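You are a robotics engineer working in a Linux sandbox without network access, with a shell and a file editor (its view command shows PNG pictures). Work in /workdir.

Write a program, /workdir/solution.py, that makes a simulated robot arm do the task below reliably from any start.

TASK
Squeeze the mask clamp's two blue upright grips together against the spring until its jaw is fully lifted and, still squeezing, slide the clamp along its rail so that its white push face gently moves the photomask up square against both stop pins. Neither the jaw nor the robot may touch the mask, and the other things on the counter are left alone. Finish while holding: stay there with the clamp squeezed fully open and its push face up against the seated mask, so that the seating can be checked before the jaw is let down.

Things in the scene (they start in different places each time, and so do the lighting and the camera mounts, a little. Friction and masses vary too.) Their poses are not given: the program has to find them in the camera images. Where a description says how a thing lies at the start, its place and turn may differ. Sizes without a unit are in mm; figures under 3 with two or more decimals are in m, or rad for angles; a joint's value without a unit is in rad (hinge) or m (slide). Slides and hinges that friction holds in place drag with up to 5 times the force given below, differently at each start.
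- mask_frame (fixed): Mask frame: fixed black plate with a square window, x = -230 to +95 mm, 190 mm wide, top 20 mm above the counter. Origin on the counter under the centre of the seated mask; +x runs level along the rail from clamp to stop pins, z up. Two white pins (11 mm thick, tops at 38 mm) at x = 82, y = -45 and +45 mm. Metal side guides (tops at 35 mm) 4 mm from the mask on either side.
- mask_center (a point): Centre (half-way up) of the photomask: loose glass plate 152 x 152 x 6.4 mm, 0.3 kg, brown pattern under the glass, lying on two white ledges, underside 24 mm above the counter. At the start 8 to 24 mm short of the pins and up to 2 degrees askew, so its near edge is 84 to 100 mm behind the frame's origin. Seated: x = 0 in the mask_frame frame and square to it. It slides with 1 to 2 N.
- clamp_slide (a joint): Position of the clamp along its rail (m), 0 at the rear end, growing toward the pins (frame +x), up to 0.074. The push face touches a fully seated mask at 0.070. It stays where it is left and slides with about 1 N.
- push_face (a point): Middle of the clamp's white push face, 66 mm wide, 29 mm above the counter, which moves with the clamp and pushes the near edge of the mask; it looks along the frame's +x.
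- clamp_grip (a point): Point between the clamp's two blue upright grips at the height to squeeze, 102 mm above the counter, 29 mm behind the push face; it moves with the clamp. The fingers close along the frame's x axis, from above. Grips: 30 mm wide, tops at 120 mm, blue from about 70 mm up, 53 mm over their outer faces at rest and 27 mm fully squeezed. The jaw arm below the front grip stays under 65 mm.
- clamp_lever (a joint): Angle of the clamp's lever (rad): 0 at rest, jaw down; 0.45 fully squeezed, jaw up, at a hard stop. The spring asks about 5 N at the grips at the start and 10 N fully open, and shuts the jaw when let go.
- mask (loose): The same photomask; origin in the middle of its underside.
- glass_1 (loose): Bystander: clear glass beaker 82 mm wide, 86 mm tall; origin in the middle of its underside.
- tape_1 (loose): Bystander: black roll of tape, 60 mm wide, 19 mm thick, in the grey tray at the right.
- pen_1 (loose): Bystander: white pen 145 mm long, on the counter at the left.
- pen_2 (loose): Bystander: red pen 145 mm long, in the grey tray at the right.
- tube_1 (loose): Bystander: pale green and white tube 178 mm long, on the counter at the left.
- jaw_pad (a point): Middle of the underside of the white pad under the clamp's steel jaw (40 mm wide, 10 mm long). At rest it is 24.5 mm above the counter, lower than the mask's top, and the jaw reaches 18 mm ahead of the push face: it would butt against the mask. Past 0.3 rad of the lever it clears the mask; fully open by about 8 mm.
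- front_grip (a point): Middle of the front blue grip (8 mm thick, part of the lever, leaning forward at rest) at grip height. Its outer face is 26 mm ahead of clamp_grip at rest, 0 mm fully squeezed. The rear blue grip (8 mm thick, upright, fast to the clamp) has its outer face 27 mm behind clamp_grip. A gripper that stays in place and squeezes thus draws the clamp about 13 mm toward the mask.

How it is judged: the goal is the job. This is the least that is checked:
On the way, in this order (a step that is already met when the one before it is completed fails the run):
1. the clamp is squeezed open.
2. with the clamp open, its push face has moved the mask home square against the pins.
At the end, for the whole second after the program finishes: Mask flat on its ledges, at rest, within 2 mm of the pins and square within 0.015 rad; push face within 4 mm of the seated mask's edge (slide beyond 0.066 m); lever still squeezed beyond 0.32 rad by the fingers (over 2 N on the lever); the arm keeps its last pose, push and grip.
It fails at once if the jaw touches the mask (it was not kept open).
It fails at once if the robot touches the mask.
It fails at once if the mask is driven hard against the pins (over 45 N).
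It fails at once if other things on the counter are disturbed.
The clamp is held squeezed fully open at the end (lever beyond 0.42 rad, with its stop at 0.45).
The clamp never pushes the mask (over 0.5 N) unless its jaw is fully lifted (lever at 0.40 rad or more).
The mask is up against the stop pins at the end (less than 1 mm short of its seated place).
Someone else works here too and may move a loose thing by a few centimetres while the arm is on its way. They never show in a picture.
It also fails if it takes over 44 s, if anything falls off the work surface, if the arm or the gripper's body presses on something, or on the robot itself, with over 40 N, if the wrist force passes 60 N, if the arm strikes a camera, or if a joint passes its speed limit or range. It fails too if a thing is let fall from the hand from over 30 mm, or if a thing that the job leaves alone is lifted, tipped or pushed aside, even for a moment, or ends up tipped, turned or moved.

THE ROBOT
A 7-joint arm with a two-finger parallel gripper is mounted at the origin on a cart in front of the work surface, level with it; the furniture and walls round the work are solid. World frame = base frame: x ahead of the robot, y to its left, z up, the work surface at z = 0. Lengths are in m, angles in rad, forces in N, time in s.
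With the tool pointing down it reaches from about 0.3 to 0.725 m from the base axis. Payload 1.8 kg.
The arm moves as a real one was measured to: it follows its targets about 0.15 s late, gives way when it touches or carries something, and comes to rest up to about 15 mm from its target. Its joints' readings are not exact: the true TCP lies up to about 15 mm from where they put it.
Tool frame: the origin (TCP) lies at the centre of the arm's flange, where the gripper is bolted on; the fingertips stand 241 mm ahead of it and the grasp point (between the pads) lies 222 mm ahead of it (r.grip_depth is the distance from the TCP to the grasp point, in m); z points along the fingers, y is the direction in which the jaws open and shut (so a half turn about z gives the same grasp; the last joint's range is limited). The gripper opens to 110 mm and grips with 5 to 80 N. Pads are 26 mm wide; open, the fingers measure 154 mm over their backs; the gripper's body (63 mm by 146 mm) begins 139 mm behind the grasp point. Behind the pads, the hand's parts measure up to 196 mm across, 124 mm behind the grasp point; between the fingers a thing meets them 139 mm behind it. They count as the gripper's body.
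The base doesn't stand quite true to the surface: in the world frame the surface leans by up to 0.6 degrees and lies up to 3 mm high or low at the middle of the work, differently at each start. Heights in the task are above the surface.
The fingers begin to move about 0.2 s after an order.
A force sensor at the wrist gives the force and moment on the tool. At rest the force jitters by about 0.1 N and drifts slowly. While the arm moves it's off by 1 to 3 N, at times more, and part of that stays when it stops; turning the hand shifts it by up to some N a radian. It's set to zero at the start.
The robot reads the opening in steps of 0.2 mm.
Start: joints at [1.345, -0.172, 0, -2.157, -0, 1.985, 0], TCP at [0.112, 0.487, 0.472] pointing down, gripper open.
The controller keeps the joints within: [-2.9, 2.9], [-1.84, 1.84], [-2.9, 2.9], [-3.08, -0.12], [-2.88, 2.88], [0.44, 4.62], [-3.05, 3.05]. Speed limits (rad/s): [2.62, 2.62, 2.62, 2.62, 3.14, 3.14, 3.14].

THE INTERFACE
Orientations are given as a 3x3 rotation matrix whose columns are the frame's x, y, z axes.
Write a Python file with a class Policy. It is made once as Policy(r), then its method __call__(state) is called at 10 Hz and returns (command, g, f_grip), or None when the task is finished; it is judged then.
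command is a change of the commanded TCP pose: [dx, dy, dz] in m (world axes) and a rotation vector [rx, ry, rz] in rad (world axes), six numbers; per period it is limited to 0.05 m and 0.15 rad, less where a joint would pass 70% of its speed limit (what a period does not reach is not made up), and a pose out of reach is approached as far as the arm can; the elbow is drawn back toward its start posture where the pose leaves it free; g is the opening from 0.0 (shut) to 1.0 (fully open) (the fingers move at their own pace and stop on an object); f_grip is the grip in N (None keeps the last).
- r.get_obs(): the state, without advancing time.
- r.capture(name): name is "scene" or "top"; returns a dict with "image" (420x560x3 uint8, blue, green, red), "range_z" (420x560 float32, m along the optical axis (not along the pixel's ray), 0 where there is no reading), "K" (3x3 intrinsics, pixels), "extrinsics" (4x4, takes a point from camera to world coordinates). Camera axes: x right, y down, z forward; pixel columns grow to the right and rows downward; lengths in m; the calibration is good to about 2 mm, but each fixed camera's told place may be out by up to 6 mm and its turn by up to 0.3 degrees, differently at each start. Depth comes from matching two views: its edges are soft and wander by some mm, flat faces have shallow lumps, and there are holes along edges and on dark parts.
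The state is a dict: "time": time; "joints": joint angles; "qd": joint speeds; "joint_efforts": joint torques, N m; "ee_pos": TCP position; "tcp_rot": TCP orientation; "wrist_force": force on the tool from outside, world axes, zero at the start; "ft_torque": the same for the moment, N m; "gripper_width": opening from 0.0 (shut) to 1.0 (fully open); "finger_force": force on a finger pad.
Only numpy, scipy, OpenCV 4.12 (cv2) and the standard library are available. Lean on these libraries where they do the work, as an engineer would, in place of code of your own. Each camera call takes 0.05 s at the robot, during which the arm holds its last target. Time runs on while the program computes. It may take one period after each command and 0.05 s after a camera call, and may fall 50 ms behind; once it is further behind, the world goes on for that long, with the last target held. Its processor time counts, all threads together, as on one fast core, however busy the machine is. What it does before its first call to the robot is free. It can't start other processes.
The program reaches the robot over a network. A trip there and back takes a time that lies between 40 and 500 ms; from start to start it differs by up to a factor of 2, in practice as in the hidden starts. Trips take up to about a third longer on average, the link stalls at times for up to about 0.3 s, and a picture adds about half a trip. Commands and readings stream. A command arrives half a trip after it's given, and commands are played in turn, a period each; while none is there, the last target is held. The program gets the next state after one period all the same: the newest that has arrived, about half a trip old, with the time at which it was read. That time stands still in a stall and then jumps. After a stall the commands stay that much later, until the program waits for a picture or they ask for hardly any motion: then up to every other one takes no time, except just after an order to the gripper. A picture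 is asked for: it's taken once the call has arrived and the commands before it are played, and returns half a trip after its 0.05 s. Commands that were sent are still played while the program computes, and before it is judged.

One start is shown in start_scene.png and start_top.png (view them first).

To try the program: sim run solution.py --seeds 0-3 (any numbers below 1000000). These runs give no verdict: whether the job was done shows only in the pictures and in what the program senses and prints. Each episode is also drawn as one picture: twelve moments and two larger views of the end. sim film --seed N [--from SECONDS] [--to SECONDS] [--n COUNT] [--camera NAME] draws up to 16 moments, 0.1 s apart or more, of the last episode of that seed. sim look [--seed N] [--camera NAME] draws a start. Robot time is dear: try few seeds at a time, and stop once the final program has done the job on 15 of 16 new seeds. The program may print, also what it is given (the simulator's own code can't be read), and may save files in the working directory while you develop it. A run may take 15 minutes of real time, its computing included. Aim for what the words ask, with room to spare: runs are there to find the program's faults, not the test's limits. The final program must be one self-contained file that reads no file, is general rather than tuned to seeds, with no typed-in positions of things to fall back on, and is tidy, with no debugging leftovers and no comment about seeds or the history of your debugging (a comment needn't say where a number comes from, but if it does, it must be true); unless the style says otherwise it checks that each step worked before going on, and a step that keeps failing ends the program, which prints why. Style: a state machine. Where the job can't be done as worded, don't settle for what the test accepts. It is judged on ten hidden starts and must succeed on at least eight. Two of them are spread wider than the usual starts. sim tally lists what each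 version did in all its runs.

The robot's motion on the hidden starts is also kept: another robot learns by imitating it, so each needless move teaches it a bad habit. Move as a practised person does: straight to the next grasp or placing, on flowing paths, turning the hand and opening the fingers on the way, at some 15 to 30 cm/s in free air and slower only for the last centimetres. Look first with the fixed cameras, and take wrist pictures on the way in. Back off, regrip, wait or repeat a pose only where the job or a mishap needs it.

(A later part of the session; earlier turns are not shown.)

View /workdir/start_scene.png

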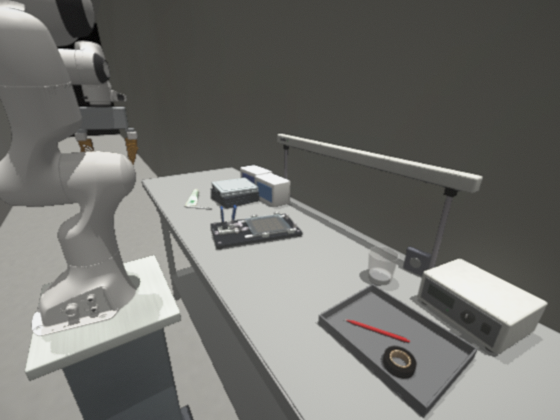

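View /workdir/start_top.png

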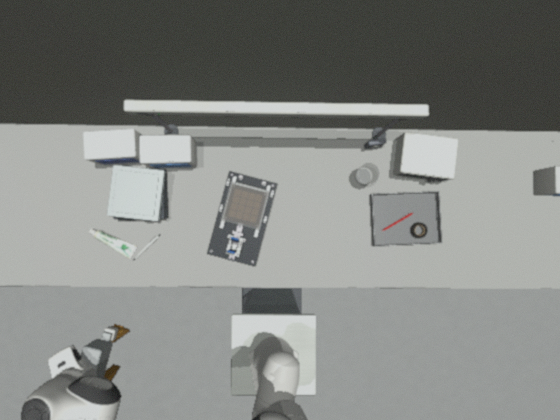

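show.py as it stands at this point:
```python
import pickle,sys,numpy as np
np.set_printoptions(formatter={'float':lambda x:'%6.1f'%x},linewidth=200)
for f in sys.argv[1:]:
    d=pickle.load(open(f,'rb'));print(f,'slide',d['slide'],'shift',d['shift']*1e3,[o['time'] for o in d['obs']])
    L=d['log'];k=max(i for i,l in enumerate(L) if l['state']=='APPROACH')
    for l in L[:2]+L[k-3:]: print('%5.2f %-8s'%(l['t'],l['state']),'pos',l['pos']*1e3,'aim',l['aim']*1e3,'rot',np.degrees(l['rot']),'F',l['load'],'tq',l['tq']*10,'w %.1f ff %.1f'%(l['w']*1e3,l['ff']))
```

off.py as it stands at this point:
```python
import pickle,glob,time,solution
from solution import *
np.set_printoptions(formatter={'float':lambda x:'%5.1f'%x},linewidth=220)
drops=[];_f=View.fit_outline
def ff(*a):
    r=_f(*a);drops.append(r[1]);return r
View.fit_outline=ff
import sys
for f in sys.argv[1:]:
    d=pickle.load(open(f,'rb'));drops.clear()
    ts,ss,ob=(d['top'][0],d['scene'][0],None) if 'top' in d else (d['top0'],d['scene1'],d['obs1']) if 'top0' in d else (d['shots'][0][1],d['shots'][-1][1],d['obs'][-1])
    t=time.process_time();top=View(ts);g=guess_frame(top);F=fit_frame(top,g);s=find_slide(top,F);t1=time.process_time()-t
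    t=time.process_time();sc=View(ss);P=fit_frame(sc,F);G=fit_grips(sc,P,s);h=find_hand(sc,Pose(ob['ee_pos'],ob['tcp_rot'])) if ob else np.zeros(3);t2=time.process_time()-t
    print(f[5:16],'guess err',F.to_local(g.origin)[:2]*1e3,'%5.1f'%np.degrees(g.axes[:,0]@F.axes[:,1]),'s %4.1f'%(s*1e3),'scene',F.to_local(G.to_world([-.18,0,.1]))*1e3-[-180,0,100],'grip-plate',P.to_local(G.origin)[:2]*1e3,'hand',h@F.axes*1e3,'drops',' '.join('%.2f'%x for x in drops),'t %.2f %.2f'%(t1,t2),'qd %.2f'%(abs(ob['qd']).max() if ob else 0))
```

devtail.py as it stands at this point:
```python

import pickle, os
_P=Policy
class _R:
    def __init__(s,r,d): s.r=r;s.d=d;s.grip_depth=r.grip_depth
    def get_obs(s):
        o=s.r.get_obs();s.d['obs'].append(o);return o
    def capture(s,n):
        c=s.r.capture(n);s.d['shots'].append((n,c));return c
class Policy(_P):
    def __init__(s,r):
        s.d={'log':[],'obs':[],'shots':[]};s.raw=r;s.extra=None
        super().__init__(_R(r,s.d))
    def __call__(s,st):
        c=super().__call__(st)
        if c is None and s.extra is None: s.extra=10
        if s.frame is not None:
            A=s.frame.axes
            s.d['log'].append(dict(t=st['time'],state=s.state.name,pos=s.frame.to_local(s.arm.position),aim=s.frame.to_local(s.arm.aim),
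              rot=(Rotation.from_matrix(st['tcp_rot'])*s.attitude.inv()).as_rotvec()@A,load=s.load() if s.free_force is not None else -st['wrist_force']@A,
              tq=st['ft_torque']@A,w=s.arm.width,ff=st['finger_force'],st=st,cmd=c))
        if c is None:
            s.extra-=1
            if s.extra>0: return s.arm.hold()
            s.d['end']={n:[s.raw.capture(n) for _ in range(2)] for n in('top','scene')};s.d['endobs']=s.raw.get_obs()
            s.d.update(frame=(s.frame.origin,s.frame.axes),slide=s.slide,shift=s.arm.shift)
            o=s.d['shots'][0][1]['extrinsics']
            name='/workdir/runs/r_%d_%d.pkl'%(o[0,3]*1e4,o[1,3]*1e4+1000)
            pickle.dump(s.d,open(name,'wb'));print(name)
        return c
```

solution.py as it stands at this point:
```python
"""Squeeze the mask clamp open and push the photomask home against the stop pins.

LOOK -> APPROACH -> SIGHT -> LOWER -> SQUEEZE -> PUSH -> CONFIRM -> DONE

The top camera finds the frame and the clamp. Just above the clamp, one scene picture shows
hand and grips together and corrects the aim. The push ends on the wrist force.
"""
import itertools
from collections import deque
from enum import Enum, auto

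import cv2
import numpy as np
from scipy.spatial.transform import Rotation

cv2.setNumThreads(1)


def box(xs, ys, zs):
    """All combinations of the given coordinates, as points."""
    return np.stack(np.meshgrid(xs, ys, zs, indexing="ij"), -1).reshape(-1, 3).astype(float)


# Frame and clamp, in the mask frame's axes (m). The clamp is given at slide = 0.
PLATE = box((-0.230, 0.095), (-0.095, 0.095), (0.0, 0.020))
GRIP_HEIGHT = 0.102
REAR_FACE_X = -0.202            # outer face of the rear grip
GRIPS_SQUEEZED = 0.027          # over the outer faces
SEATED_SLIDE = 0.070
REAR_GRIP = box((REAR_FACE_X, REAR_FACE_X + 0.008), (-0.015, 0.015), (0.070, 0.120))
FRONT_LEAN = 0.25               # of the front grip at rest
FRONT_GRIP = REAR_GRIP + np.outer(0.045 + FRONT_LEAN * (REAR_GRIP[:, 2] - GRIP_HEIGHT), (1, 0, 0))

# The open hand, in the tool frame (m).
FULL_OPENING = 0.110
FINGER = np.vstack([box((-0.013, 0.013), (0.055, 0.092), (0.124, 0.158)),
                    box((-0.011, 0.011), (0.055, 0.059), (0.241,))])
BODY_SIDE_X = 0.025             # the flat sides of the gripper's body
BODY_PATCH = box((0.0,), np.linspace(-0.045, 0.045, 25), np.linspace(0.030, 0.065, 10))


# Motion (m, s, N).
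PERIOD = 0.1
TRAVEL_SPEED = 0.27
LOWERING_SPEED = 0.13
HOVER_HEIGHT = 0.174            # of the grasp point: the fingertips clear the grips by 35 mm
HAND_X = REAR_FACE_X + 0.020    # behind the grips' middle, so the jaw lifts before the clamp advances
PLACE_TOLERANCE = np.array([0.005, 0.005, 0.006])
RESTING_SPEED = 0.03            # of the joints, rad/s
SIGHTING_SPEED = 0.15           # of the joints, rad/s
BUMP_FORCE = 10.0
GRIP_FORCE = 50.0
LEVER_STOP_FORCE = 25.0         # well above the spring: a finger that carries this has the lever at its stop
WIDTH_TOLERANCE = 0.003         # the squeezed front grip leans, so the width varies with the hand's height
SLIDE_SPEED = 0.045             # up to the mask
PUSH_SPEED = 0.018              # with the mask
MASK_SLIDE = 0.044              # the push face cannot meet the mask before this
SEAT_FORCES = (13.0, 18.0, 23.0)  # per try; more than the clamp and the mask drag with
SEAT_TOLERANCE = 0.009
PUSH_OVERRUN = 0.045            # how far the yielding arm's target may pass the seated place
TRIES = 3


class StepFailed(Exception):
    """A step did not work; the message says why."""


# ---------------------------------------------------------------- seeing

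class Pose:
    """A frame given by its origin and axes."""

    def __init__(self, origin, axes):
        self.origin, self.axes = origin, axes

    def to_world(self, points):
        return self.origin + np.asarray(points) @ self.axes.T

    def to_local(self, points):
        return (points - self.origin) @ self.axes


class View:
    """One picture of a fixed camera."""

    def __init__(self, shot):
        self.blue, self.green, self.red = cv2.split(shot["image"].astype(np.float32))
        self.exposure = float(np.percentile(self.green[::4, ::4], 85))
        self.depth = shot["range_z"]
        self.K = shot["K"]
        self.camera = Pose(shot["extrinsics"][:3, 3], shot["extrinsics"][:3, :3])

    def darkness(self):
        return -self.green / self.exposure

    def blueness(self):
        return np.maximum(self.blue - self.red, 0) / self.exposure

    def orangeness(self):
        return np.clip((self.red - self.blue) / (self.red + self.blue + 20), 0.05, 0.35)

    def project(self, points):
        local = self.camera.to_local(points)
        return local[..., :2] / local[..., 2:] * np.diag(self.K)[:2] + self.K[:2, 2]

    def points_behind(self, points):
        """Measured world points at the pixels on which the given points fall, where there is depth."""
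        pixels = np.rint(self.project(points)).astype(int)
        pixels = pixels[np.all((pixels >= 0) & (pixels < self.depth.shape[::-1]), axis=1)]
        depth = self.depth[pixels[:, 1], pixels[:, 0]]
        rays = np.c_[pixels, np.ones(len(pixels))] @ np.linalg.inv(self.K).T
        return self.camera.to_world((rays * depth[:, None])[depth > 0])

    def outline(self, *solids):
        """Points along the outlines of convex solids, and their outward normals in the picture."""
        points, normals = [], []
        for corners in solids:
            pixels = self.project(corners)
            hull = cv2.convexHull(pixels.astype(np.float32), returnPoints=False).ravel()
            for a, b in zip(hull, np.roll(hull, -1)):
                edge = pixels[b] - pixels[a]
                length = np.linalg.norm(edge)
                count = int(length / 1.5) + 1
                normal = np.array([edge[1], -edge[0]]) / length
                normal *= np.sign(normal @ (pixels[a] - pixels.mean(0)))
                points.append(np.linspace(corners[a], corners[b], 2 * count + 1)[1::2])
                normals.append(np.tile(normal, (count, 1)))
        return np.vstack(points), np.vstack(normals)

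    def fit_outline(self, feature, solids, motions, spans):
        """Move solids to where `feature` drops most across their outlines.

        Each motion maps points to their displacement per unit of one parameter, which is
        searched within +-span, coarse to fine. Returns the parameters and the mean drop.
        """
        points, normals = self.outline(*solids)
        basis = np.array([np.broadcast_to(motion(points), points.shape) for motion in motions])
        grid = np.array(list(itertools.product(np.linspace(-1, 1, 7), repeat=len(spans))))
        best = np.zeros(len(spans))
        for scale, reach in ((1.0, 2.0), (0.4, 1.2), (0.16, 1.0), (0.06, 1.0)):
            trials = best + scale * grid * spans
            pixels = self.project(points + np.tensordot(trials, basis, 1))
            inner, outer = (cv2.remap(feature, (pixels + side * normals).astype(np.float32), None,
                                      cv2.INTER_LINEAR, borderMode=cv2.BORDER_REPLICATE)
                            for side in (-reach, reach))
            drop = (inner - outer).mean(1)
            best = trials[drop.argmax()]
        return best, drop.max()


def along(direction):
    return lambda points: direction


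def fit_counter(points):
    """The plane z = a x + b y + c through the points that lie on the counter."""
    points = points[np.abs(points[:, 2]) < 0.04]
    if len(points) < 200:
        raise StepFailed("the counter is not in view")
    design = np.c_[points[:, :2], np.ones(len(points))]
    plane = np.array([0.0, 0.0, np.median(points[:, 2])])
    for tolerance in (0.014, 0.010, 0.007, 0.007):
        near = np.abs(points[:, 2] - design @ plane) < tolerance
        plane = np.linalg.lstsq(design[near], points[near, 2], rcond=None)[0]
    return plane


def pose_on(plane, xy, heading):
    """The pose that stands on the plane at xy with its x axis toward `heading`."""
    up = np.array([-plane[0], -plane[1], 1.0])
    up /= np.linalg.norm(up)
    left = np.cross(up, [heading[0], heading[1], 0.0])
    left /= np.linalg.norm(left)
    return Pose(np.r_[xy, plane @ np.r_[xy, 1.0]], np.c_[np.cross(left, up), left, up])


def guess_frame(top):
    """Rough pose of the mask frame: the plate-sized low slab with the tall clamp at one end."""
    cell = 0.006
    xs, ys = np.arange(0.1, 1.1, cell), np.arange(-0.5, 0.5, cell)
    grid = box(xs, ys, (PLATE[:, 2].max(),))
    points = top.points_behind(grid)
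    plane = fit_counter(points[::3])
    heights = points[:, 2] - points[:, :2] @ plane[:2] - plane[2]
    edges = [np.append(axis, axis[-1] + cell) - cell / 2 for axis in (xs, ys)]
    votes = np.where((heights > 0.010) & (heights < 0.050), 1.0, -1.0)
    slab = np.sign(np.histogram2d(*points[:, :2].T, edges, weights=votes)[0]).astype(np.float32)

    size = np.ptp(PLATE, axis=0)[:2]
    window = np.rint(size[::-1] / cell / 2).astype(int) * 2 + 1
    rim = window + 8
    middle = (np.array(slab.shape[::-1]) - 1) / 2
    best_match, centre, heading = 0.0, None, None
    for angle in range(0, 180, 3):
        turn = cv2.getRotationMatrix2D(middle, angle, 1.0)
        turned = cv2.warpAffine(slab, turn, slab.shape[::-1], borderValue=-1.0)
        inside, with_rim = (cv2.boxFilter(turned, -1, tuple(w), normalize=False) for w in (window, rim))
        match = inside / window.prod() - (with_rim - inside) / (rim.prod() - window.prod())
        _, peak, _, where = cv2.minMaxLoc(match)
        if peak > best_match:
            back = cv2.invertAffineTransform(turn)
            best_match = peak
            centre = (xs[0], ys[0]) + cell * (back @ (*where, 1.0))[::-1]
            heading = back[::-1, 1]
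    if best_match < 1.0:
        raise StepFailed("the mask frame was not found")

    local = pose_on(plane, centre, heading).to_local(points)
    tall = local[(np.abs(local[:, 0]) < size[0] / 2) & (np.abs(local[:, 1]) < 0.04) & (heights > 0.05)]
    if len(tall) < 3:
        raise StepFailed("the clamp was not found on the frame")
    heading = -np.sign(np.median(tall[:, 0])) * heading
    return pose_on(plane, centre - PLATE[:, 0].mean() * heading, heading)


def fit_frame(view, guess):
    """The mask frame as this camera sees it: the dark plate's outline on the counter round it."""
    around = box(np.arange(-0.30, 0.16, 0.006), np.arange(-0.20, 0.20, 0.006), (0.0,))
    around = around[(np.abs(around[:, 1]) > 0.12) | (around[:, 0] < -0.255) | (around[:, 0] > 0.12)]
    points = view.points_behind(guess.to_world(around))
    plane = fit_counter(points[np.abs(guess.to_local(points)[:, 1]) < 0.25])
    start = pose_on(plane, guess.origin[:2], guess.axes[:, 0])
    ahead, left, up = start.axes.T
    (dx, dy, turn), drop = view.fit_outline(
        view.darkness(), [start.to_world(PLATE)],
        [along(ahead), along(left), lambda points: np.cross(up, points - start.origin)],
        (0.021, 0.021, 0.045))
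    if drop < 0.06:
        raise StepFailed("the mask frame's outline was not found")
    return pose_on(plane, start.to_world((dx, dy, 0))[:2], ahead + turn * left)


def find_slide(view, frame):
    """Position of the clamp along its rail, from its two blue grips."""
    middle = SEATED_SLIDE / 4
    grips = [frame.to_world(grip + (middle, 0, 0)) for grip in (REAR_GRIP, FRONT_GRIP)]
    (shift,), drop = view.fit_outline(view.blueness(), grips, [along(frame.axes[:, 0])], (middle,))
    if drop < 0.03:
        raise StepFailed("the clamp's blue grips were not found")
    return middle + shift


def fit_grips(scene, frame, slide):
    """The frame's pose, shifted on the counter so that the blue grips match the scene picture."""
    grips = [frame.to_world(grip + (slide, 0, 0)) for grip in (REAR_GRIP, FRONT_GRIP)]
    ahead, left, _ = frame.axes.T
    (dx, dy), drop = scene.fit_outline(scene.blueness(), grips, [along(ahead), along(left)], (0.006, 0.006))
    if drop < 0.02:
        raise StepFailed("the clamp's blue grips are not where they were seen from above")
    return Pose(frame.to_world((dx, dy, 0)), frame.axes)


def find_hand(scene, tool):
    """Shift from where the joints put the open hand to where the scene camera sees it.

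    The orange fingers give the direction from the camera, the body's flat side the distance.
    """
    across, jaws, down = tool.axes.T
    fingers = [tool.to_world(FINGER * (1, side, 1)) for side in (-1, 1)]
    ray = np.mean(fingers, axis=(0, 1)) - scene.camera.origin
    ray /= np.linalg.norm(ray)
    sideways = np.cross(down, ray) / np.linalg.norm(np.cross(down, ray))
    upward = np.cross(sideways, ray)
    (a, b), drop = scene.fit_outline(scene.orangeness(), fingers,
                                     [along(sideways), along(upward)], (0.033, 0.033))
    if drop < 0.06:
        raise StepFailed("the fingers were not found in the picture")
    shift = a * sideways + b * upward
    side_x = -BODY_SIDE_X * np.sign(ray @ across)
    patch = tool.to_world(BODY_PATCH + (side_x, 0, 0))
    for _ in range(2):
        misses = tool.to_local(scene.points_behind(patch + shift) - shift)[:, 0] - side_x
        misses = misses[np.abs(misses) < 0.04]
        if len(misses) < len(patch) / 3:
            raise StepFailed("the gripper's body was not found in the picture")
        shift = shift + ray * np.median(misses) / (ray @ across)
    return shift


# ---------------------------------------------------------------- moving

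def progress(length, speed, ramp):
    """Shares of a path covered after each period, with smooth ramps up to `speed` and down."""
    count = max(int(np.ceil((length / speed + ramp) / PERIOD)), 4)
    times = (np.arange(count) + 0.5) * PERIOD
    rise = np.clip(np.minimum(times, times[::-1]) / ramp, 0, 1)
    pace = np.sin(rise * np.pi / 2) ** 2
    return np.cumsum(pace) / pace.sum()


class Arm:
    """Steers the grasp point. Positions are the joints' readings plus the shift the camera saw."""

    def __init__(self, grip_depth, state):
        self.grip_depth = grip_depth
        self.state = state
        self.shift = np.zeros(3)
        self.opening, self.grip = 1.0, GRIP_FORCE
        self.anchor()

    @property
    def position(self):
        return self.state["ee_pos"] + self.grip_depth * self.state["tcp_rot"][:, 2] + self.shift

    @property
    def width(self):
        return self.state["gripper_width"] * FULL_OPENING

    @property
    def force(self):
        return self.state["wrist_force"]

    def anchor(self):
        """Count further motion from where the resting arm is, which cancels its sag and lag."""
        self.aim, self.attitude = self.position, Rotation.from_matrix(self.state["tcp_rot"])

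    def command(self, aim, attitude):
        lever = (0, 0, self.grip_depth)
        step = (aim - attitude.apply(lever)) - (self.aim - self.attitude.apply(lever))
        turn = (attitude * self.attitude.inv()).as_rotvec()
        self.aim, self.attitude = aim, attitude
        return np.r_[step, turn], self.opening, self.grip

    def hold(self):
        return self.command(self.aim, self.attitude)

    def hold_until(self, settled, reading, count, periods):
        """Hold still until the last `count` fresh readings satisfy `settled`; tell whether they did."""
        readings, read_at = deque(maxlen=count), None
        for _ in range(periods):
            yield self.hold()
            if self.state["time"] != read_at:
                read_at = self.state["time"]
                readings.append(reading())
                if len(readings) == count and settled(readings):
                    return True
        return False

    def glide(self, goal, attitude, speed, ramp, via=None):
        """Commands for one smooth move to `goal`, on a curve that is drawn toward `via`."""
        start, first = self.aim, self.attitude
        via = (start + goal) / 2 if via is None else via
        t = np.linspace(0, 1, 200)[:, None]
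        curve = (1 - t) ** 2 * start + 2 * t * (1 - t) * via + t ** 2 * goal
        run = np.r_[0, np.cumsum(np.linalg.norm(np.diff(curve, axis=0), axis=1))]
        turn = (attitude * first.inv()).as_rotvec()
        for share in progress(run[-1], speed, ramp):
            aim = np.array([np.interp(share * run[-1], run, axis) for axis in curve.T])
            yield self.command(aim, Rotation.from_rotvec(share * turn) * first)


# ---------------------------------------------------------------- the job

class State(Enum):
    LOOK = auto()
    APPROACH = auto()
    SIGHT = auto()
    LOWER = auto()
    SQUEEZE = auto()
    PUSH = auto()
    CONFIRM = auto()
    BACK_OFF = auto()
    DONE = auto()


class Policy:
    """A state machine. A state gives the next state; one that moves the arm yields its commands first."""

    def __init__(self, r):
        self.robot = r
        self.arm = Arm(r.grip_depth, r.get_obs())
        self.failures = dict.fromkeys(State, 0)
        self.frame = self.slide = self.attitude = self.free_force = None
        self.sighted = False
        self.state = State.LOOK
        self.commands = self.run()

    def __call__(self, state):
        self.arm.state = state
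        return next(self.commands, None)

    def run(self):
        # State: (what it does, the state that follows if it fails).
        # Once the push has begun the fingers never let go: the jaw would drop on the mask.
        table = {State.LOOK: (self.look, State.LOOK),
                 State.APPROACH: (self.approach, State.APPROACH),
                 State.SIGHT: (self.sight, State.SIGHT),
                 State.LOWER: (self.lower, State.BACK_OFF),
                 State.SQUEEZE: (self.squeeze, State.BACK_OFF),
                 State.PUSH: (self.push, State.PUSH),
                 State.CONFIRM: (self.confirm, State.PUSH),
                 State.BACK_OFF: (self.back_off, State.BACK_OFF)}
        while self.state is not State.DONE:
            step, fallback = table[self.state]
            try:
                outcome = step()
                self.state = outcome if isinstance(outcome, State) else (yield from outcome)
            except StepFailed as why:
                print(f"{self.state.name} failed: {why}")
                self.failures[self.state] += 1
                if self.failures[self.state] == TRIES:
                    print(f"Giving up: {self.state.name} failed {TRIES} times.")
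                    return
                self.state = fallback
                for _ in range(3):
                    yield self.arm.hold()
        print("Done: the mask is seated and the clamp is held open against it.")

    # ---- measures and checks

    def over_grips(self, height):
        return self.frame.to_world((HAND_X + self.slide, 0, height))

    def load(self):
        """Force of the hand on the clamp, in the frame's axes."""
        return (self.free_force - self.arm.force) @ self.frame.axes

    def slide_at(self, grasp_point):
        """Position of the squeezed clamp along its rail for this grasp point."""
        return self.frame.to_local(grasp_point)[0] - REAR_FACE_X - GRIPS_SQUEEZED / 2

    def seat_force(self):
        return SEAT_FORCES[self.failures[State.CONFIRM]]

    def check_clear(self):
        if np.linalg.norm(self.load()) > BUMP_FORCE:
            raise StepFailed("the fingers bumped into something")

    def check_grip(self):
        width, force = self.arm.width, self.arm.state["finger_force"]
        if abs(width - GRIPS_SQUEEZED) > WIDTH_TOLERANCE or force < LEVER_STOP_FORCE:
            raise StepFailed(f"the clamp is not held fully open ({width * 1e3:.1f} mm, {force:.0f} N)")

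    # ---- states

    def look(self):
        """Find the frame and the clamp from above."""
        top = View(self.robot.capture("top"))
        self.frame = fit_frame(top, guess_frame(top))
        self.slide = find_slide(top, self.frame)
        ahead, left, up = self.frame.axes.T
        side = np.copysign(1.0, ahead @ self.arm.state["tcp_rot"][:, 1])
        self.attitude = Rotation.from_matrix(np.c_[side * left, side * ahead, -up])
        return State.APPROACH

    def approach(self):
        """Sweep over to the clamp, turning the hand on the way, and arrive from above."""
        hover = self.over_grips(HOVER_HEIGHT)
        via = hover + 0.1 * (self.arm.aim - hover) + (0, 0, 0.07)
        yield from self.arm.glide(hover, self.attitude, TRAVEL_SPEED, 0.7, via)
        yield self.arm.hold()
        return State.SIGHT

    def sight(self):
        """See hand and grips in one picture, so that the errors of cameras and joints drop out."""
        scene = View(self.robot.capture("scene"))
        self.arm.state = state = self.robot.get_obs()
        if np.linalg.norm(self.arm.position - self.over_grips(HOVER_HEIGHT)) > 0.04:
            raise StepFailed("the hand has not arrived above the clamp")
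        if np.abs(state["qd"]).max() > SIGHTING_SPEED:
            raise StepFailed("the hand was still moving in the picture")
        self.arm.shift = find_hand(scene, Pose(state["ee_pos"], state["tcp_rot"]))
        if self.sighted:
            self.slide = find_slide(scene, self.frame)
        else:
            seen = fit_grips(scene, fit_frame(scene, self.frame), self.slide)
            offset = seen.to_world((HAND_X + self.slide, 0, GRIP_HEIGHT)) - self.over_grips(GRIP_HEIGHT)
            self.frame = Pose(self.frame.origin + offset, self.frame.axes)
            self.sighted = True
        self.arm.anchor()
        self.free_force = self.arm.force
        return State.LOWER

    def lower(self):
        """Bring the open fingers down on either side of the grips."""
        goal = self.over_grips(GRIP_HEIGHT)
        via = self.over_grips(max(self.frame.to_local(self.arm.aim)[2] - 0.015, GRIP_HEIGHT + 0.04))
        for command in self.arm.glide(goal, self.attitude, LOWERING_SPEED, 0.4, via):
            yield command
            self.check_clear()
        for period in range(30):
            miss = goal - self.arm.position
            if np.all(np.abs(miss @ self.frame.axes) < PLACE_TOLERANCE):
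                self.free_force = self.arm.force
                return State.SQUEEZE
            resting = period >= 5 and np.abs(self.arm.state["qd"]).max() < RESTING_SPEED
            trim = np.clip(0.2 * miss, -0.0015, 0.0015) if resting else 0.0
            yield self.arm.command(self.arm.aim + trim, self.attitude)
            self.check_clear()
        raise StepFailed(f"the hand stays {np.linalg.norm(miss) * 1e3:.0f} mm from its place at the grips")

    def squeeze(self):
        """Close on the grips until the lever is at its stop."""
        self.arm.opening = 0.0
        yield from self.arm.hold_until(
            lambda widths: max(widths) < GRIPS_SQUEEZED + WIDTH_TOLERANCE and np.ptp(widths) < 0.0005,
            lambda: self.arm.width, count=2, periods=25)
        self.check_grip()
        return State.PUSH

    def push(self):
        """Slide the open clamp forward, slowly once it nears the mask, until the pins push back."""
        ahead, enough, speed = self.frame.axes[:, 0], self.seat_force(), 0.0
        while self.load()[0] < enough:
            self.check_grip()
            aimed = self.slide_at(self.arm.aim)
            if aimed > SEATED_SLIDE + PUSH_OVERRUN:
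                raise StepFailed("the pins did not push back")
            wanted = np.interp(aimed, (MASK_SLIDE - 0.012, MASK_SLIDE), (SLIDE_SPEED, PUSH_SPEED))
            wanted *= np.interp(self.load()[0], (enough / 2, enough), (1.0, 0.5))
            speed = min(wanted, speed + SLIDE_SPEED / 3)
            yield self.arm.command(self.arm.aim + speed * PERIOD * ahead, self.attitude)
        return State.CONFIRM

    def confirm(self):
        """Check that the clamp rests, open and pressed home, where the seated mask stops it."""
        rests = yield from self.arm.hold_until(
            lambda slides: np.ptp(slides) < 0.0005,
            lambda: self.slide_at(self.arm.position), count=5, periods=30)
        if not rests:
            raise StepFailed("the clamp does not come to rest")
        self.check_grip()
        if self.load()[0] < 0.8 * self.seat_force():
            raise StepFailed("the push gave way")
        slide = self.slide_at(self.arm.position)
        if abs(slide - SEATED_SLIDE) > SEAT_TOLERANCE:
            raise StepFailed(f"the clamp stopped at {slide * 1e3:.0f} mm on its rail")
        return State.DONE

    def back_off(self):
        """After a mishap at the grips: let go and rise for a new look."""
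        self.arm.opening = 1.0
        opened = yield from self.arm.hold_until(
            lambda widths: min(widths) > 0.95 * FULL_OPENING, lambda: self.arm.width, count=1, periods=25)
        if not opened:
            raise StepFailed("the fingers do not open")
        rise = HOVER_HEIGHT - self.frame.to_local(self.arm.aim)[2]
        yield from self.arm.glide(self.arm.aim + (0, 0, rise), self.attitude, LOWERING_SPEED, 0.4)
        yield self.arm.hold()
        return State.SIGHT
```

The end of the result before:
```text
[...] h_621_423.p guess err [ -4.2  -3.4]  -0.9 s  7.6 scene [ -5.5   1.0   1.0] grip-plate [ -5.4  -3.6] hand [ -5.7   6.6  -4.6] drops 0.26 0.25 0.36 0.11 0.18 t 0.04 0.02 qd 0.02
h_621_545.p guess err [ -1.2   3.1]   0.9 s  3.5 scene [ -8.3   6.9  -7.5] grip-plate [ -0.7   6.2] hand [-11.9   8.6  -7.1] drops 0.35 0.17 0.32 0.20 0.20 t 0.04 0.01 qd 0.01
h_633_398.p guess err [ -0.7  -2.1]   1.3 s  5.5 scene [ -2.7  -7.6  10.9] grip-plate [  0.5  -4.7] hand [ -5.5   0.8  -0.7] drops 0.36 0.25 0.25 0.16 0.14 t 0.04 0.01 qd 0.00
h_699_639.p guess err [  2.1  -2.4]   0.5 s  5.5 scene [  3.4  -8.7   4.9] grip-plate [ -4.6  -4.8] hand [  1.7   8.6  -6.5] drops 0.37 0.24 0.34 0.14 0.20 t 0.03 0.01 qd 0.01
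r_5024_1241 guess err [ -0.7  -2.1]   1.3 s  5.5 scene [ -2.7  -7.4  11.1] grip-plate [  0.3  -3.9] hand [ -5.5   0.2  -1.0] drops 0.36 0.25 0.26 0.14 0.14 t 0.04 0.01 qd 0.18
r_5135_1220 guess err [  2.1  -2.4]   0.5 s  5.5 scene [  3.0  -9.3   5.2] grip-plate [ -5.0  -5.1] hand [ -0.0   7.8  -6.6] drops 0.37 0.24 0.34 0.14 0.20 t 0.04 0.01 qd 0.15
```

```bash
cd /workdir; sed -i 's/^SIGHTING_SPEED = 0.15 /SIGHTING_SPEED = 0.40 /; s/(0.006, 0.006))/(0.008, 0.008))/' solution.py; mkdir -p old; mv runs/* old/
python3 - <<'E'
s=open('/workdir/devtail.py').read()
s=s.replace("s.extra=10","s.extra=SWEEP*50+10").replace("            if s.extra>0: return s.arm.hold()","            if SWEEP and s.extra%10==0 and s.extra>0: s.arm.grip=[80,65,50,40,30][s.extra//10-1]\n            if s.extra>0: return s.arm.hold()").replace("_P=Policy","_P=Policy;SWEEP=0")
open('/workdir/devtail.py','w').write(s)
E
cat solution.py devtail.py | sed 's/SWEEP=0/SWEEP=1/' > dev.py; sim run dev.py --seeds 2; python3 show.py runs/* | tail -75 | awk 'NR%3==0'; mv runs/* old/; cat solution.py devtail.py > dev.py; sim run dev.py --seeds 10-15 | grep -v drawn; python3 off.py runs/*; python3 ev.py runs/*
```

View /workdir/a.png

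```text
seed 2: ran (17.52 s)
  peaks (forces smoothed over 0.04 s; joint_speed as a share of its limit): {'wrist_N': 17.65, 'joint_speed': 0.17}
  printed:
    Done: the mask is seated and the clamp is held open against it.
    /workdir/runs/r_4857_1039.pkl
seed 2 drawn, picture: /workdir/pics/film_15_2.png
1 run
 8.06 PUSH     pos [-116.3   -0.3  104.7] aim [-105.7   -0.0  102.0] rot [   0.2   -0.9    0.2] F [   6.4    1.5   -4.6] tq [  -7.1   15.3    0.7] w 25.8 ff 49.0
 8.35 PUSH     pos [-116.0   -0.4  104.6] aim [-101.1   -0.0  102.0] rot [   0.1   -0.5    0.2] F [   9.4    1.4   -5.2] tq [  -7.2   21.9    0.8] w 26.0 ff 50.0
 8.67 PUSH     pos [-115.7   -0.5  104.6] aim [ -97.7   -0.0  102.0] rot [   0.0    0.1    0.2] F [  12.1    1.6   -5.8] tq [  -7.2   28.6    0.7] w 26.2 ff 51.1
 8.96 CONFIRM  pos [-115.5   -0.5  104.6] aim [ -96.7   -0.0  102.0] rot [  -0.0    0.5    0.2] F [  14.1    1.6   -6.0] tq [  -7.0   33.2    0.8] w 26.2 ff 51.7
 9.26 CONFIRM  pos [-115.4   -0.6  104.6] aim [ -96.7   -0.0  102.0] rot [  -0.1    0.7    0.3] F [  15.0    1.8   -6.8] tq [  -7.5   35.7    0.8] w 26.4 ff 52.2
 9.56 DONE     pos [-115.4   -0.6  104.6] aim [ -96.7   -0.0  102.0] rot [  -0.1    0.8    0.2] F [  14.9    2.0   -6.6] tq [  -7.7   35.2    0.7] w 26.4 ff 52.3
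 9.86 DONE     pos [-115.4   -0.6  104.6] aim [ -96.7   -0.0  102.0] rot [  -0.1    0.8    0.2] F [  14.9    2.0   -6.5] tq [  -8.1   35.0    0.8] w 26.4 ff 52.3
10.16 DONE     pos [-115.4   -0.6  104.6] aim [ -96.7   -0.0  102.0] rot [  -0.1    0.8    0.2] F [  15.0    2.1   -6.6] tq [  -8.4   34.9    0.9] w 26.4 ff 52.3
10.46 DONE     pos [-115.4   -0.6  104.6] aim [ -96.7   -0.0  102.0] rot [  -0.0    0.8    0.2] F [  10.3    1.8   -6.3] tq [  -8.3   25.2    0.6] w 27.3 ff 30.2
10.75 DONE     pos [-115.2   -0.6  104.5] aim [ -96.7   -0.0  102.0] rot [  -0.1    0.9    0.2] F [  13.7    1.7   -6.5] tq [  -6.8   36.6    0.7] w 27.3 ff 31.6
11.05 DONE     pos [-115.2   -0.6  104.5] aim [ -96.7   -0.0  102.0] rot [  -0.1    1.0    0.2] F [  13.7    1.9   -6.7] tq [  -6.9   36.5    0.8] w 27.3 ff 31.6
11.36 DONE     pos [-115.2   -0.6  104.5] aim [ -96.7   -0.0  102.0] rot [  -0.1    1.0    0.2] F [  13.7    2.1   -6.7] tq [  -7.2   36.4    0.8] w 27.3 ff 31.6
11.66 DONE     pos [-115.3   -0.6  104.5] aim [ -96.7   -0.0  102.0] rot [  -0.1    1.0    0.2] F [  14.2    2.3   -7.0] tq [  -8.6   35.8    1.0] w 26.9 ff 41.6
11.96 DONE     pos [-115.3   -0.6  104.5] aim [ -96.7   -0.0  102.0] rot [  -0.0    1.0    0.2] F [  14.2    2.3   -7.0] tq [  -8.5   35.7    1.0] w 26.9 ff 41.6
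12.26 DONE     pos [-115.3   -0.6  104.5] aim [ -96.7   -0.0  102.0] rot [  -0.0    1.0    0.2] F [  14.1    2.4   -7.1] tq [  -8.7   35.7    1.0] w 26.9 ff 41.6
12.56 DONE     pos [-115.3   -0.6  104.6] aim [ -96.7   -0.0  102.0] rot [  -0.0    1.0    0.2] F [  14.7    2.7   -6.8] tq [  -9.7   35.2    1.0] w 26.4 ff 51.6
12.86 DONE     pos [-115.3   -0.6  104.5] aim [ -96.7   -0.0  102.0] rot [  -0.0    1.0    0.2] F [  14.6    2.8   -6.7] tq [  -9.8   35.1    1.2] w 26.4 ff 51.6
13.14 DONE     pos [-115.3   -0.6  104.5] aim [ -96.7   -0.0  102.0] rot [  -0.0    1.0    0.2] F [  14.6    2.7   -6.8] tq [  -9.9   35.1    1.2] w 26.4 ff 51.6
13.46 DONE     pos [-115.4   -0.6  104.5] aim [ -96.7   -0.0  102.0] rot [  -0.0    1.0    0.2] F [  17.2    3.1   -7.9] tq [  -9.5   40.1    1.2] w 26.0 ff 67.1
13.76 DONE     pos [-115.5   -0.6  104.5] aim [ -96.7   -0.0  102.0] rot [  -0.0    1.0    0.2] F [  15.3    3.0   -6.7] tq [ -11.1   34.1    1.5] w 26.0 ff 66.4
14.05 DONE     pos [-115.5   -0.6  104.5] aim [ -96.7   -0.0  102.0] rot [  -0.0    1.1    0.2] F [  15.2    2.9   -6.8] tq [ -11.2   34.1    1.4] w 26.0 ff 66.4
14.36 DONE     pos [-115.5   -0.6  104.5] aim [ -96.7   -0.0  102.0] rot [  -0.0    1.1    0.2] F [  15.3    3.0   -6.8] tq [ -11.3   34.0    1.4] w 26.0 ff 66.4
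14.66 DONE     pos [-115.6   -0.6  104.5] aim [ -96.7   -0.0  102.0] rot [  -0.0    1.1    0.2] F [  15.8    3.1   -7.1] tq [ -12.6   33.7    1.5] w 25.5 ff 81.2
14.96 DONE     pos [-115.6   -0.6  104.5] aim [ -96.7   -0.0  102.0] rot [  -0.0    1.1    0.2] F [  16.0    3.2   -7.0] tq [ -12.5   33.7    1.6] w 25.5 ff 81.2
15.26 DONE     pos [-115.6   -0.6  104.5] aim [ -96.7   -0.0  102.0] rot [  -0.0    1.1    0.2] F [  16.0    3.2   -7.1] tq [ -12.5   33.5    1.7] w 25.5 ff 81.2
seed 10: ran (12.62 s)
  peaks (forces smoothed over 0.04 s; joint_speed as a share of its limit): {'wrist_N': 17.24, 'joint_speed': 0.18}
  printed:
    Done: the mask is seated and the clamp is held open against it.
    /workdir/runs/r_5008_1105.pkl
seed 11: ran (12.99 s)
  peaks (forces smoothed over 0.04 s; joint_speed as a share of its limit): {'wrist_N': 17.39, 'joint_speed': 0.19}
  printed:
    Done: the mask is seated and the clamp is held open against it.
    /workdir/runs/r_4740_1227.pkl
seed 12: ran (11.51 s)
  peaks (forces smoothed over 0.04 s; joint_speed as a share of its limit): {'wrist_N': 17.05, 'joint_speed': 0.15}
  printed:
    Done: the mask is seated and the clamp is held open against it.
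    /workdir/runs/r_4738_1187.pkl
seed 13: ran (12.36 s)
  peaks (forces smoothed over 0.04 s; joint_speed as a share of its limit): {'wrist_N': 16.9, 'joint_speed': 0.18}
  printed:
    Done: the mask is seated and the clamp is held open against it.
    /workdir/runs/r_5104_1018.pkl
seed 14: ran (13.04 s)
  peaks (forces smoothed over 0.04 s; joint_speed as a share of its limit): {'wrist_N': 14.59, 'joint_speed': 0.31}
  printed:
    Done: the mask is seated and the clamp is held open against it.
    /workdir/runs/r_4718_1206.pkl
seed 15: ran (13.22 s)
  peaks (forces smoothed over 0.04 s; joint_speed as a share of its limit): {'wrist_N': 18.31, 'joint_speed': 0.22}
  printed:
    Done: the mask is seated and the clamp is held open against it.
    /workdir/runs/r_4795_934.pkl
6 run
r_4718_1206 guess err [ -1.2   2.8]   1.4 s  4.1 scene [ -0.9  -1.3   2.2] grip-plate [ -4.5  -2.7] hand [ -1.3  13.8  -1.0] drops 0.39 0.23 0.33 0.16 0.15 t 0.17 0.01 qd 0.25
r_4738_1187 guess err [ -2.4  -3.5]   0.1 s  7.8 scene [  2.3 -11.7   7.2] grip-plate [  2.0 -10.7] hand [ -6.6  -0.6  -3.6] drops 0.34 0.21 0.37 0.08 0.13 t 0.04 0.01 qd 0.10
r_4740_1227 guess err [  5.8   3.8]   0.5 s 10.4 scene [  2.3   0.6  -7.0] grip-plate [  0.2   9.8] hand [-11.0   1.5  -9.8] drops 0.31 0.24 0.23 0.25 0.21 t 0.04 0.01 qd 0.14
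r_4795_934. guess err [  0.4  -2.4]  -1.5 s  4.9 scene [  1.4  -7.0   1.2] grip-plate [ -2.3  -6.2] hand [ -6.5  -0.9  -5.8] drops 0.28 0.17 0.37 0.14 0.19 t 0.03 0.01 qd 0.16
r_5008_1105 guess err [  1.0   4.4]   1.1 s  3.5 scene [  1.0  -6.1  15.4] grip-plate [  0.8  -7.1] hand [ -6.8   3.2  -1.7] drops 0.29 0.23 0.28 0.20 0.16 t 0.03 0.01 qd 0.16
r_5104_1018 guess err [ -5.3  -1.0]  -1.1 s  9.3 scene [ -4.6  -1.4   0.6] grip-plate [ -0.2  -2.0] hand [ -8.9   2.9  -4.8] drops 0.26 0.17 0.39 0.13 0.19 t 0.03 0.01 qd 0.15
r_4718_1206 o [689.5 -139.2] yaw  16.6 s0  4.1 mask0 -14.0 half 53.2 far edge end [ 53.3  53.8] | sq [ 14.1  -1.1 101.8] end slide 72.3 F [ 14.7  -0.0  -2.7] w 27.3-27.8 ffmin 48 vmax 21 T [10.0417]
r_4738_1187 o [511.7 217.3] yaw -15.1 s0  7.8 mask0 -19.0 half 53.5 far edge end [ 54.3  53.8] | sq [ 16.9  -0.7 102.1] end slide 72.4 F [ 15.3   1.6  -6.1] w 27.3-27.8 ffmin 48 vmax 20 T [8.5]
r_4740_1227 o [563.2  20.1] yaw -21.5 s0 10.4 mask0 -20.7 half 52.8 far edge end [ 53.5  54.0] | sq [ 18.6   0.5 103.9] end slide 74.6 F [ 15.7   2.1  -9.1] w 25.8-26.0 ffmin 48 vmax 20 T [9.6333]
r_4795_934 o [620.9  71.3] yaw  -1.5 s0  4.9 mask0  -8.5 half 53.0 far edge end [ 53.8  53.5] | sq [ 15.8  -0.5 105.3] end slide 72.4 F [ 16.7   0.5  -8.0] w 25.3-25.8 ffmin 48 vmax 22 T [9.6333]
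r_5008_1105 o [611.2  45.9] yaw -16.1 s0  3.5 mask0 -15.5 half 53.5 far edge end [ 54.5  54.5] | sq [ 13.5   0.5 104.4] end slide 72.3 F [ 16.0   2.2  -7.0] w 25.3-25.8 ffmin 48 vmax 21 T [9.3917]
r_5104_1018 o [589.7  99.1] yaw -10.9 s0  9.3 mask0 -22.6 half 53.1 far edge end [ 52.5  52.8] | sq [ 17.1   0.7 103.2] end slide 73.1 F [ 15.5   1.7  -7.6] w 26.0-26.4 ffmin 48 vmax 21 T [9.1417]
```

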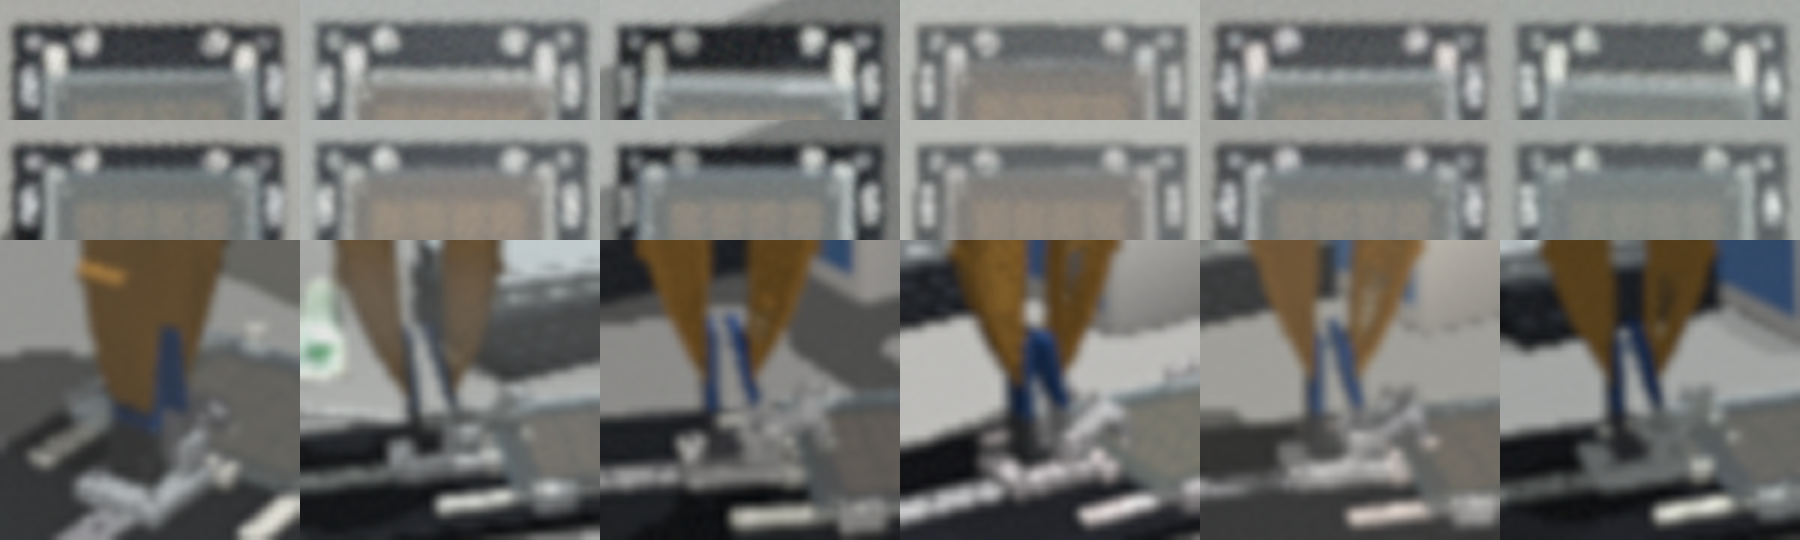

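```bash
cd /workdir; cat > lat.py <<'E'
import pickle,sys
from solution import *
np.set_printoptions(formatter={'float':lambda x:'%5.1f'%x},linewidth=220)
ims=[];rows=[]
for f in sys.argv[1:]:
    d=pickle.load(open(f,'rb'));top=View(d['shots'][0][1]);F=fit_frame(top,guess_frame(top));s=find_slide(top,F)
    sc=View(d['shots'][-1][1]);P=fit_frame(sc,F);G=fit_grips(sc,P,s)
    e=View(d['end']['top'][0]);o=d['endobs'];T=Pose(o['ee_pos'],o['tcp_rot'])
    a=np.linspace(0,2*np.pi,24,endpoint=False);best=None
    for r in (.034,.036,.038,.040):
        ring=T.to_world(np.c_[r*np.cos(a),r*np.sin(a),0*a-.185])
        b,dr=e.fit_outline(e.darkness(),[ring],[along(F.axes[:,0]),along(F.axes[:,1])],(.02,.02))
        if best is None or dr>best[1]: best=(b,dr,r,ring)
    b=best[0];g=F.to_local(T.to_world([0,0,.2224]))[:2]+b
    u,w=e.project(T.origin).astype(int);im=cv2.resize(d['end']['top'][0]['image'][w-40:w+35,u-40:u+35],None,fx=4,fy=4)
    for p in e.project(best[3]+F.axes[:,:2]@b): cv2.circle(im,tuple(((p-[u-40,w-40]+.5)*4).astype(int).tolist()),1,(0,0,255),-1)
    c=[-.18,0,.1];yg=F.to_local(G.to_world(c))[1];yp=F.to_local(P.to_world(c))[1];own=d['log'][-1]['pos'][1]
    ims.append(im);rows.append(np.array([g[1]-own,g[1]-own+yp-yg,g[1]-own-yg])*1e3)
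    print(f[4:],'cap-based grasp pt',g*1e3,'r',best[2],'lateral error with grips/plate/top prior',rows[-1])
print(np.mean(rows,0),np.std(rows,0));r=np.array(rows);print('mean of grips+plate',r[:,:2].mean(),r[:,:2].mean(1).std(),'all three',r.mean(),r.mean(1).std())
cv2.imwrite('a.png',np.hstack(ims[:6]))
E
python3 lat.py runs/* old/*
```

View /workdir/a.png

```text
/r_4718_1206.pkl cap-based grasp pt [-114.8  -8.0] r 0.034 lateral error with grips/plate/top prior [ -6.5  -3.8  -5.2]
/r_4738_1187.pkl cap-based grasp pt [-107.5  -9.9] r 0.034 lateral error with grips/plate/top prior [ -8.4   2.3   3.3]
/r_4740_1227.pkl cap-based grasp pt [-106.1  -4.5] r 0.034 lateral error with grips/plate/top prior [ -3.7 -13.4  -4.3]
/r_4795_934.pkl cap-based grasp pt [-107.7  -5.1] r 0.034 lateral error with grips/plate/top prior [ -3.5   2.7   3.5]
/r_5008_1105.pkl cap-based grasp pt [-108.3  -9.3] r 0.034 lateral error with grips/plate/top prior [ -8.6  -1.5  -2.6]
/r_5104_1018.pkl cap-based grasp pt [-108.9  -1.7] r 0.034 lateral error with grips/plate/top prior [ -1.2   0.8   0.2]
r_4857_1039.pkl cap-based grasp pt [-108.9   2.8] r 0.034 lateral error with grips/plate/top prior [  3.4  -3.9  -4.4]
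r_5024_1241.pkl cap-based grasp pt [-110.0  -5.4] r 0.034 lateral error with grips/plate/top prior [ -4.0   0.5   4.0]
r_5135_1220.pkl cap-based grasp pt [-112.6 -10.8] r 0.034 lateral error with grips/plate/top prior [ -9.5  -4.2  -0.0]
[ -4.7  -2.3  -0.6] [  3.9   4.7   3.4]
mean of grips+plate -3.4741439141725903 2.9218973760489764 all three -2.515011853947444 2.6647594258015728
```

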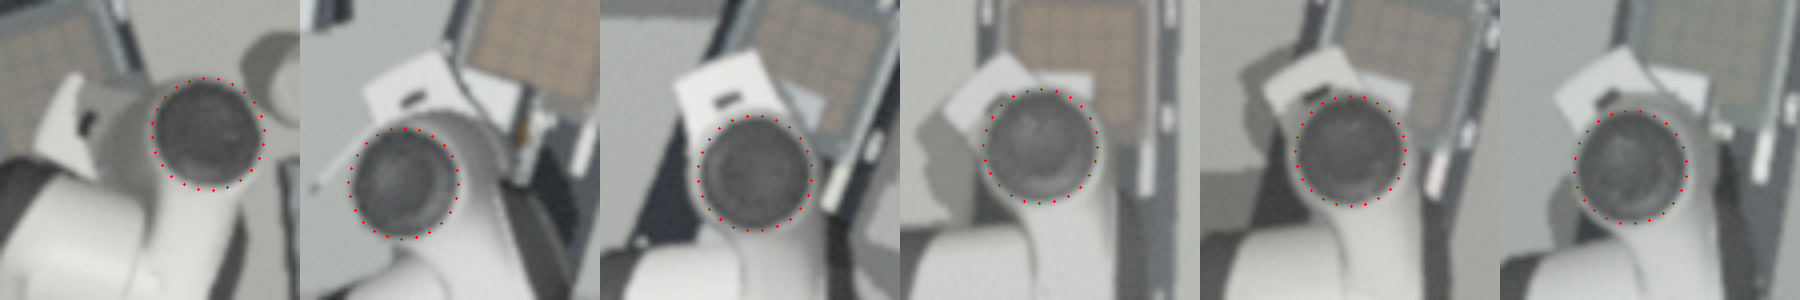

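```bash
cd /workdir; python3 - <<'E'
s=open('solution.py').read()
i=s.index("def fit_grips");j=s.index("def find_hand")
s=s[:i]+'''def find_grips(scene, frame, slide):
    """Shift from where the top camera put the grips to where the scene camera sees them.

    Their blue outline gives the direction from the camera. The distance is less sure, so it is
    the mean of what that outline, the plate's outline and the top camera say.
    """
    plate = fit_frame(scene, frame)
    grips = [plate.to_world(grip + (slide, 0, 0)) for grip in (REAR_GRIP, FRONT_GRIP)]
    ahead, left, up = plate.axes.T
    (dx, dy), drop = scene.fit_outline(scene.blueness(), grips, [along(ahead), along(left)], (0.008, 0.008))
    if drop < 0.02:
        raise StepFailed("the clamp's blue grips are not where they were seen from above")
    middle = (HAND_X + slide, 0, GRIP_HEIGHT)
    by_plate = plate.to_world(middle) - frame.to_world(middle)
    by_grips = by_plate + dx * ahead + dy * left
    away = frame.to_world(middle) - scene.camera.origin
    away -= (away @ up) * up
    away /= np.linalg.norm(away)
    return by_grips + away * ((by_plate + by_grips) / 3 - by_grips).dot(away)


'''+s[j:]
a='''            seen = fit_grips(scene, fit_frame(scene, self.frame), self.slide)
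            offset = seen.to_world((HAND_X + self.slide, 0, GRIP_HEIGHT)) - self.over_grips(GRIP_HEIGHT)
            self.frame = Pose(self.frame.origin + offset, self.frame.axes)
'''
assert a in s
s=s.replace(a,'''            self.frame = Pose(self.frame.origin + find_grips(scene, self.frame, self.slide), self.frame.axes)
''')
s=s.replace("SIGHTING_SPEED = 0.40 ","SIGHTING_SPEED = 0.60 ")
open('solution.py','w').write(s)
E
cat > stress.py <<'E'
import pickle,glob
from solution import *
np.set_printoptions(formatter={'float':lambda x:'%5.1f'%x},linewidth=220)
rng=np.random.default_rng(0);E=[];E2=[]
for f in glob.glob('runs/*')+glob.glob('old/*'):
    d=pickle.load(open(f,'rb'));ts=d['shots'][0][1];ss=d['shots'][-1][1];ob=d['obs'][-1]
    top=View(ts);F=fit_frame(top,guess_frame(top));s=find_slide(top,F);sc=View(ss);T=Pose(ob['ee_pos'],ob['tcp_rot']);rel=find_grips(sc,F,s)-find_hand(sc,T)
    for k in range(12):
        gain=rng.uniform(.45,1.4)*rng.uniform(.88,1.12,3)
        def spoil(x):
            x=dict(x);im=x['image'];x['image']=np.clip(im*gain+rng.normal(0,2,im.shape),0,255).astype(np.uint8)
            z=x['range_z'].copy();z[(im.mean(2)<70)&(rng.random(z.shape)<.5)]=0;x['range_z']=z;return x
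        t=spoil(ts);M=np.eye(4);M[:3,:3]=Rotation.from_rotvec([0,0,rng.uniform(-.6,.6)]).as_matrix();c=np.r_[F.origin[:2],0];M[:3,3]=c-M[:3,:3]@c+np.r_[rng.uniform(-.06,.06),rng.uniform(-.12,.12),0]
        t['extrinsics']=M@t['extrinsics']
        try:
            v=View(t);G=fit_frame(v,guess_frame(v));s2=find_slide(v,G);o=np.linalg.solve(M,np.r_[G.origin,1])[:3]
            E.append(np.r_[F.to_local(o)*1e3,np.degrees((M[:3,:3].T@G.axes[:,0])@F.axes[:,1]),(s2-s)*1e3])
            v=View(spoil(ss));e=rng.uniform(-.01,.01,3);e2=rng.uniform(-.006,.006,3)
            E2.append((find_grips(v,Pose(F.origin+e2,F.axes),s)+e2-find_hand(v,Pose(T.origin+e,T.axes))-e-rel)@F.axes*1e3)
        except StepFailed as w: print(f,gain,w)
print(len(E),abs(np.array(E)).max(0),abs(np.array(E2)).max(0),np.std(E2,0))
E
python3 stress.py
mv runs/* old/
cat solution.py devtail.py > dev.py; cat >> dev.py <<'E'
_fh=find_hand;_n=[0]
def find_hand(scene,tool):
    _n[0]+=1
    return _fh(scene,tool)+(tool.axes@FAULT if _n[0]==1 else 0)
E
(cat dev.py; echo "FAULT=np.array([0,0.037,0])") > f1.py; (cat dev.py; echo "FAULT=np.array([0.04,0,0])") > f2.py
sim run f1.py --seeds 20 | grep -v drawn; sim run f2.py --seeds 21| grep -v drawn;  python3 ev.py runs/*
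```

```text
runs/r_4738_1187.pkl [  0.4   0.5   0.5] the clamp's blue grips are not where they were seen from above
runs/r_4738_1187.pkl [  1.1   1.2   1.3] the clamp's blue grips are not where they were seen from above
108 [  0.5   0.4   0.2   0.2   0.9] [  3.2   5.0   5.4] [  1.0   1.3   1.3]
seed 20: ran (18.42 s)
  peaks (forces smoothed over 0.04 s; joint_speed as a share of its limit): {'wrist_N': 15.8, 'joint_speed': 0.26}
  printed:
    SQUEEZE failed: the clamp is not held fully open (5.8 mm, 50 N)
    Done: the mask is seated and the clamp is held open against it.
    /workdir/runs/r_5001_1351.pkl
1 run
seed 21: ran (18.15 s)
  peaks (forces smoothed over 0.04 s; joint_speed as a share of its limit): {'wrist_N': 15.37, 'joint_speed': 0.19}
  printed:
    SQUEEZE failed: the clamp is not held fully open (0.4 mm, 0 N)
    Done: the mask is seated and the clamp is held open against it.
    /workdir/runs/r_5139_1154.pkl
1 run
r_5001_1351 o [644.3  -2.7] yaw   1.1 s0 16.6 mask0 -18.9 half 52.9 far edge end [ 52.8  51.8] | sq [ 25.3  -0.1 104.1] end slide 72.1 F [ 14.6  -0.1  -6.3] w 26.0-26.4 ffmin 48 vmax 21 T [15.425]
r_5139_1154 o [688.6  18.3] yaw -18.8 s0  9.0 mask0 -12.9 half 53.1 far edge end [ 54.3  55.5] | sq [ 19.5  -0.1 103.9] end slide 73.3 F [ 14.2   1.7  -5.3] w 26.2-26.9 ffmin 48 vmax 18 T [15.2167]
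```

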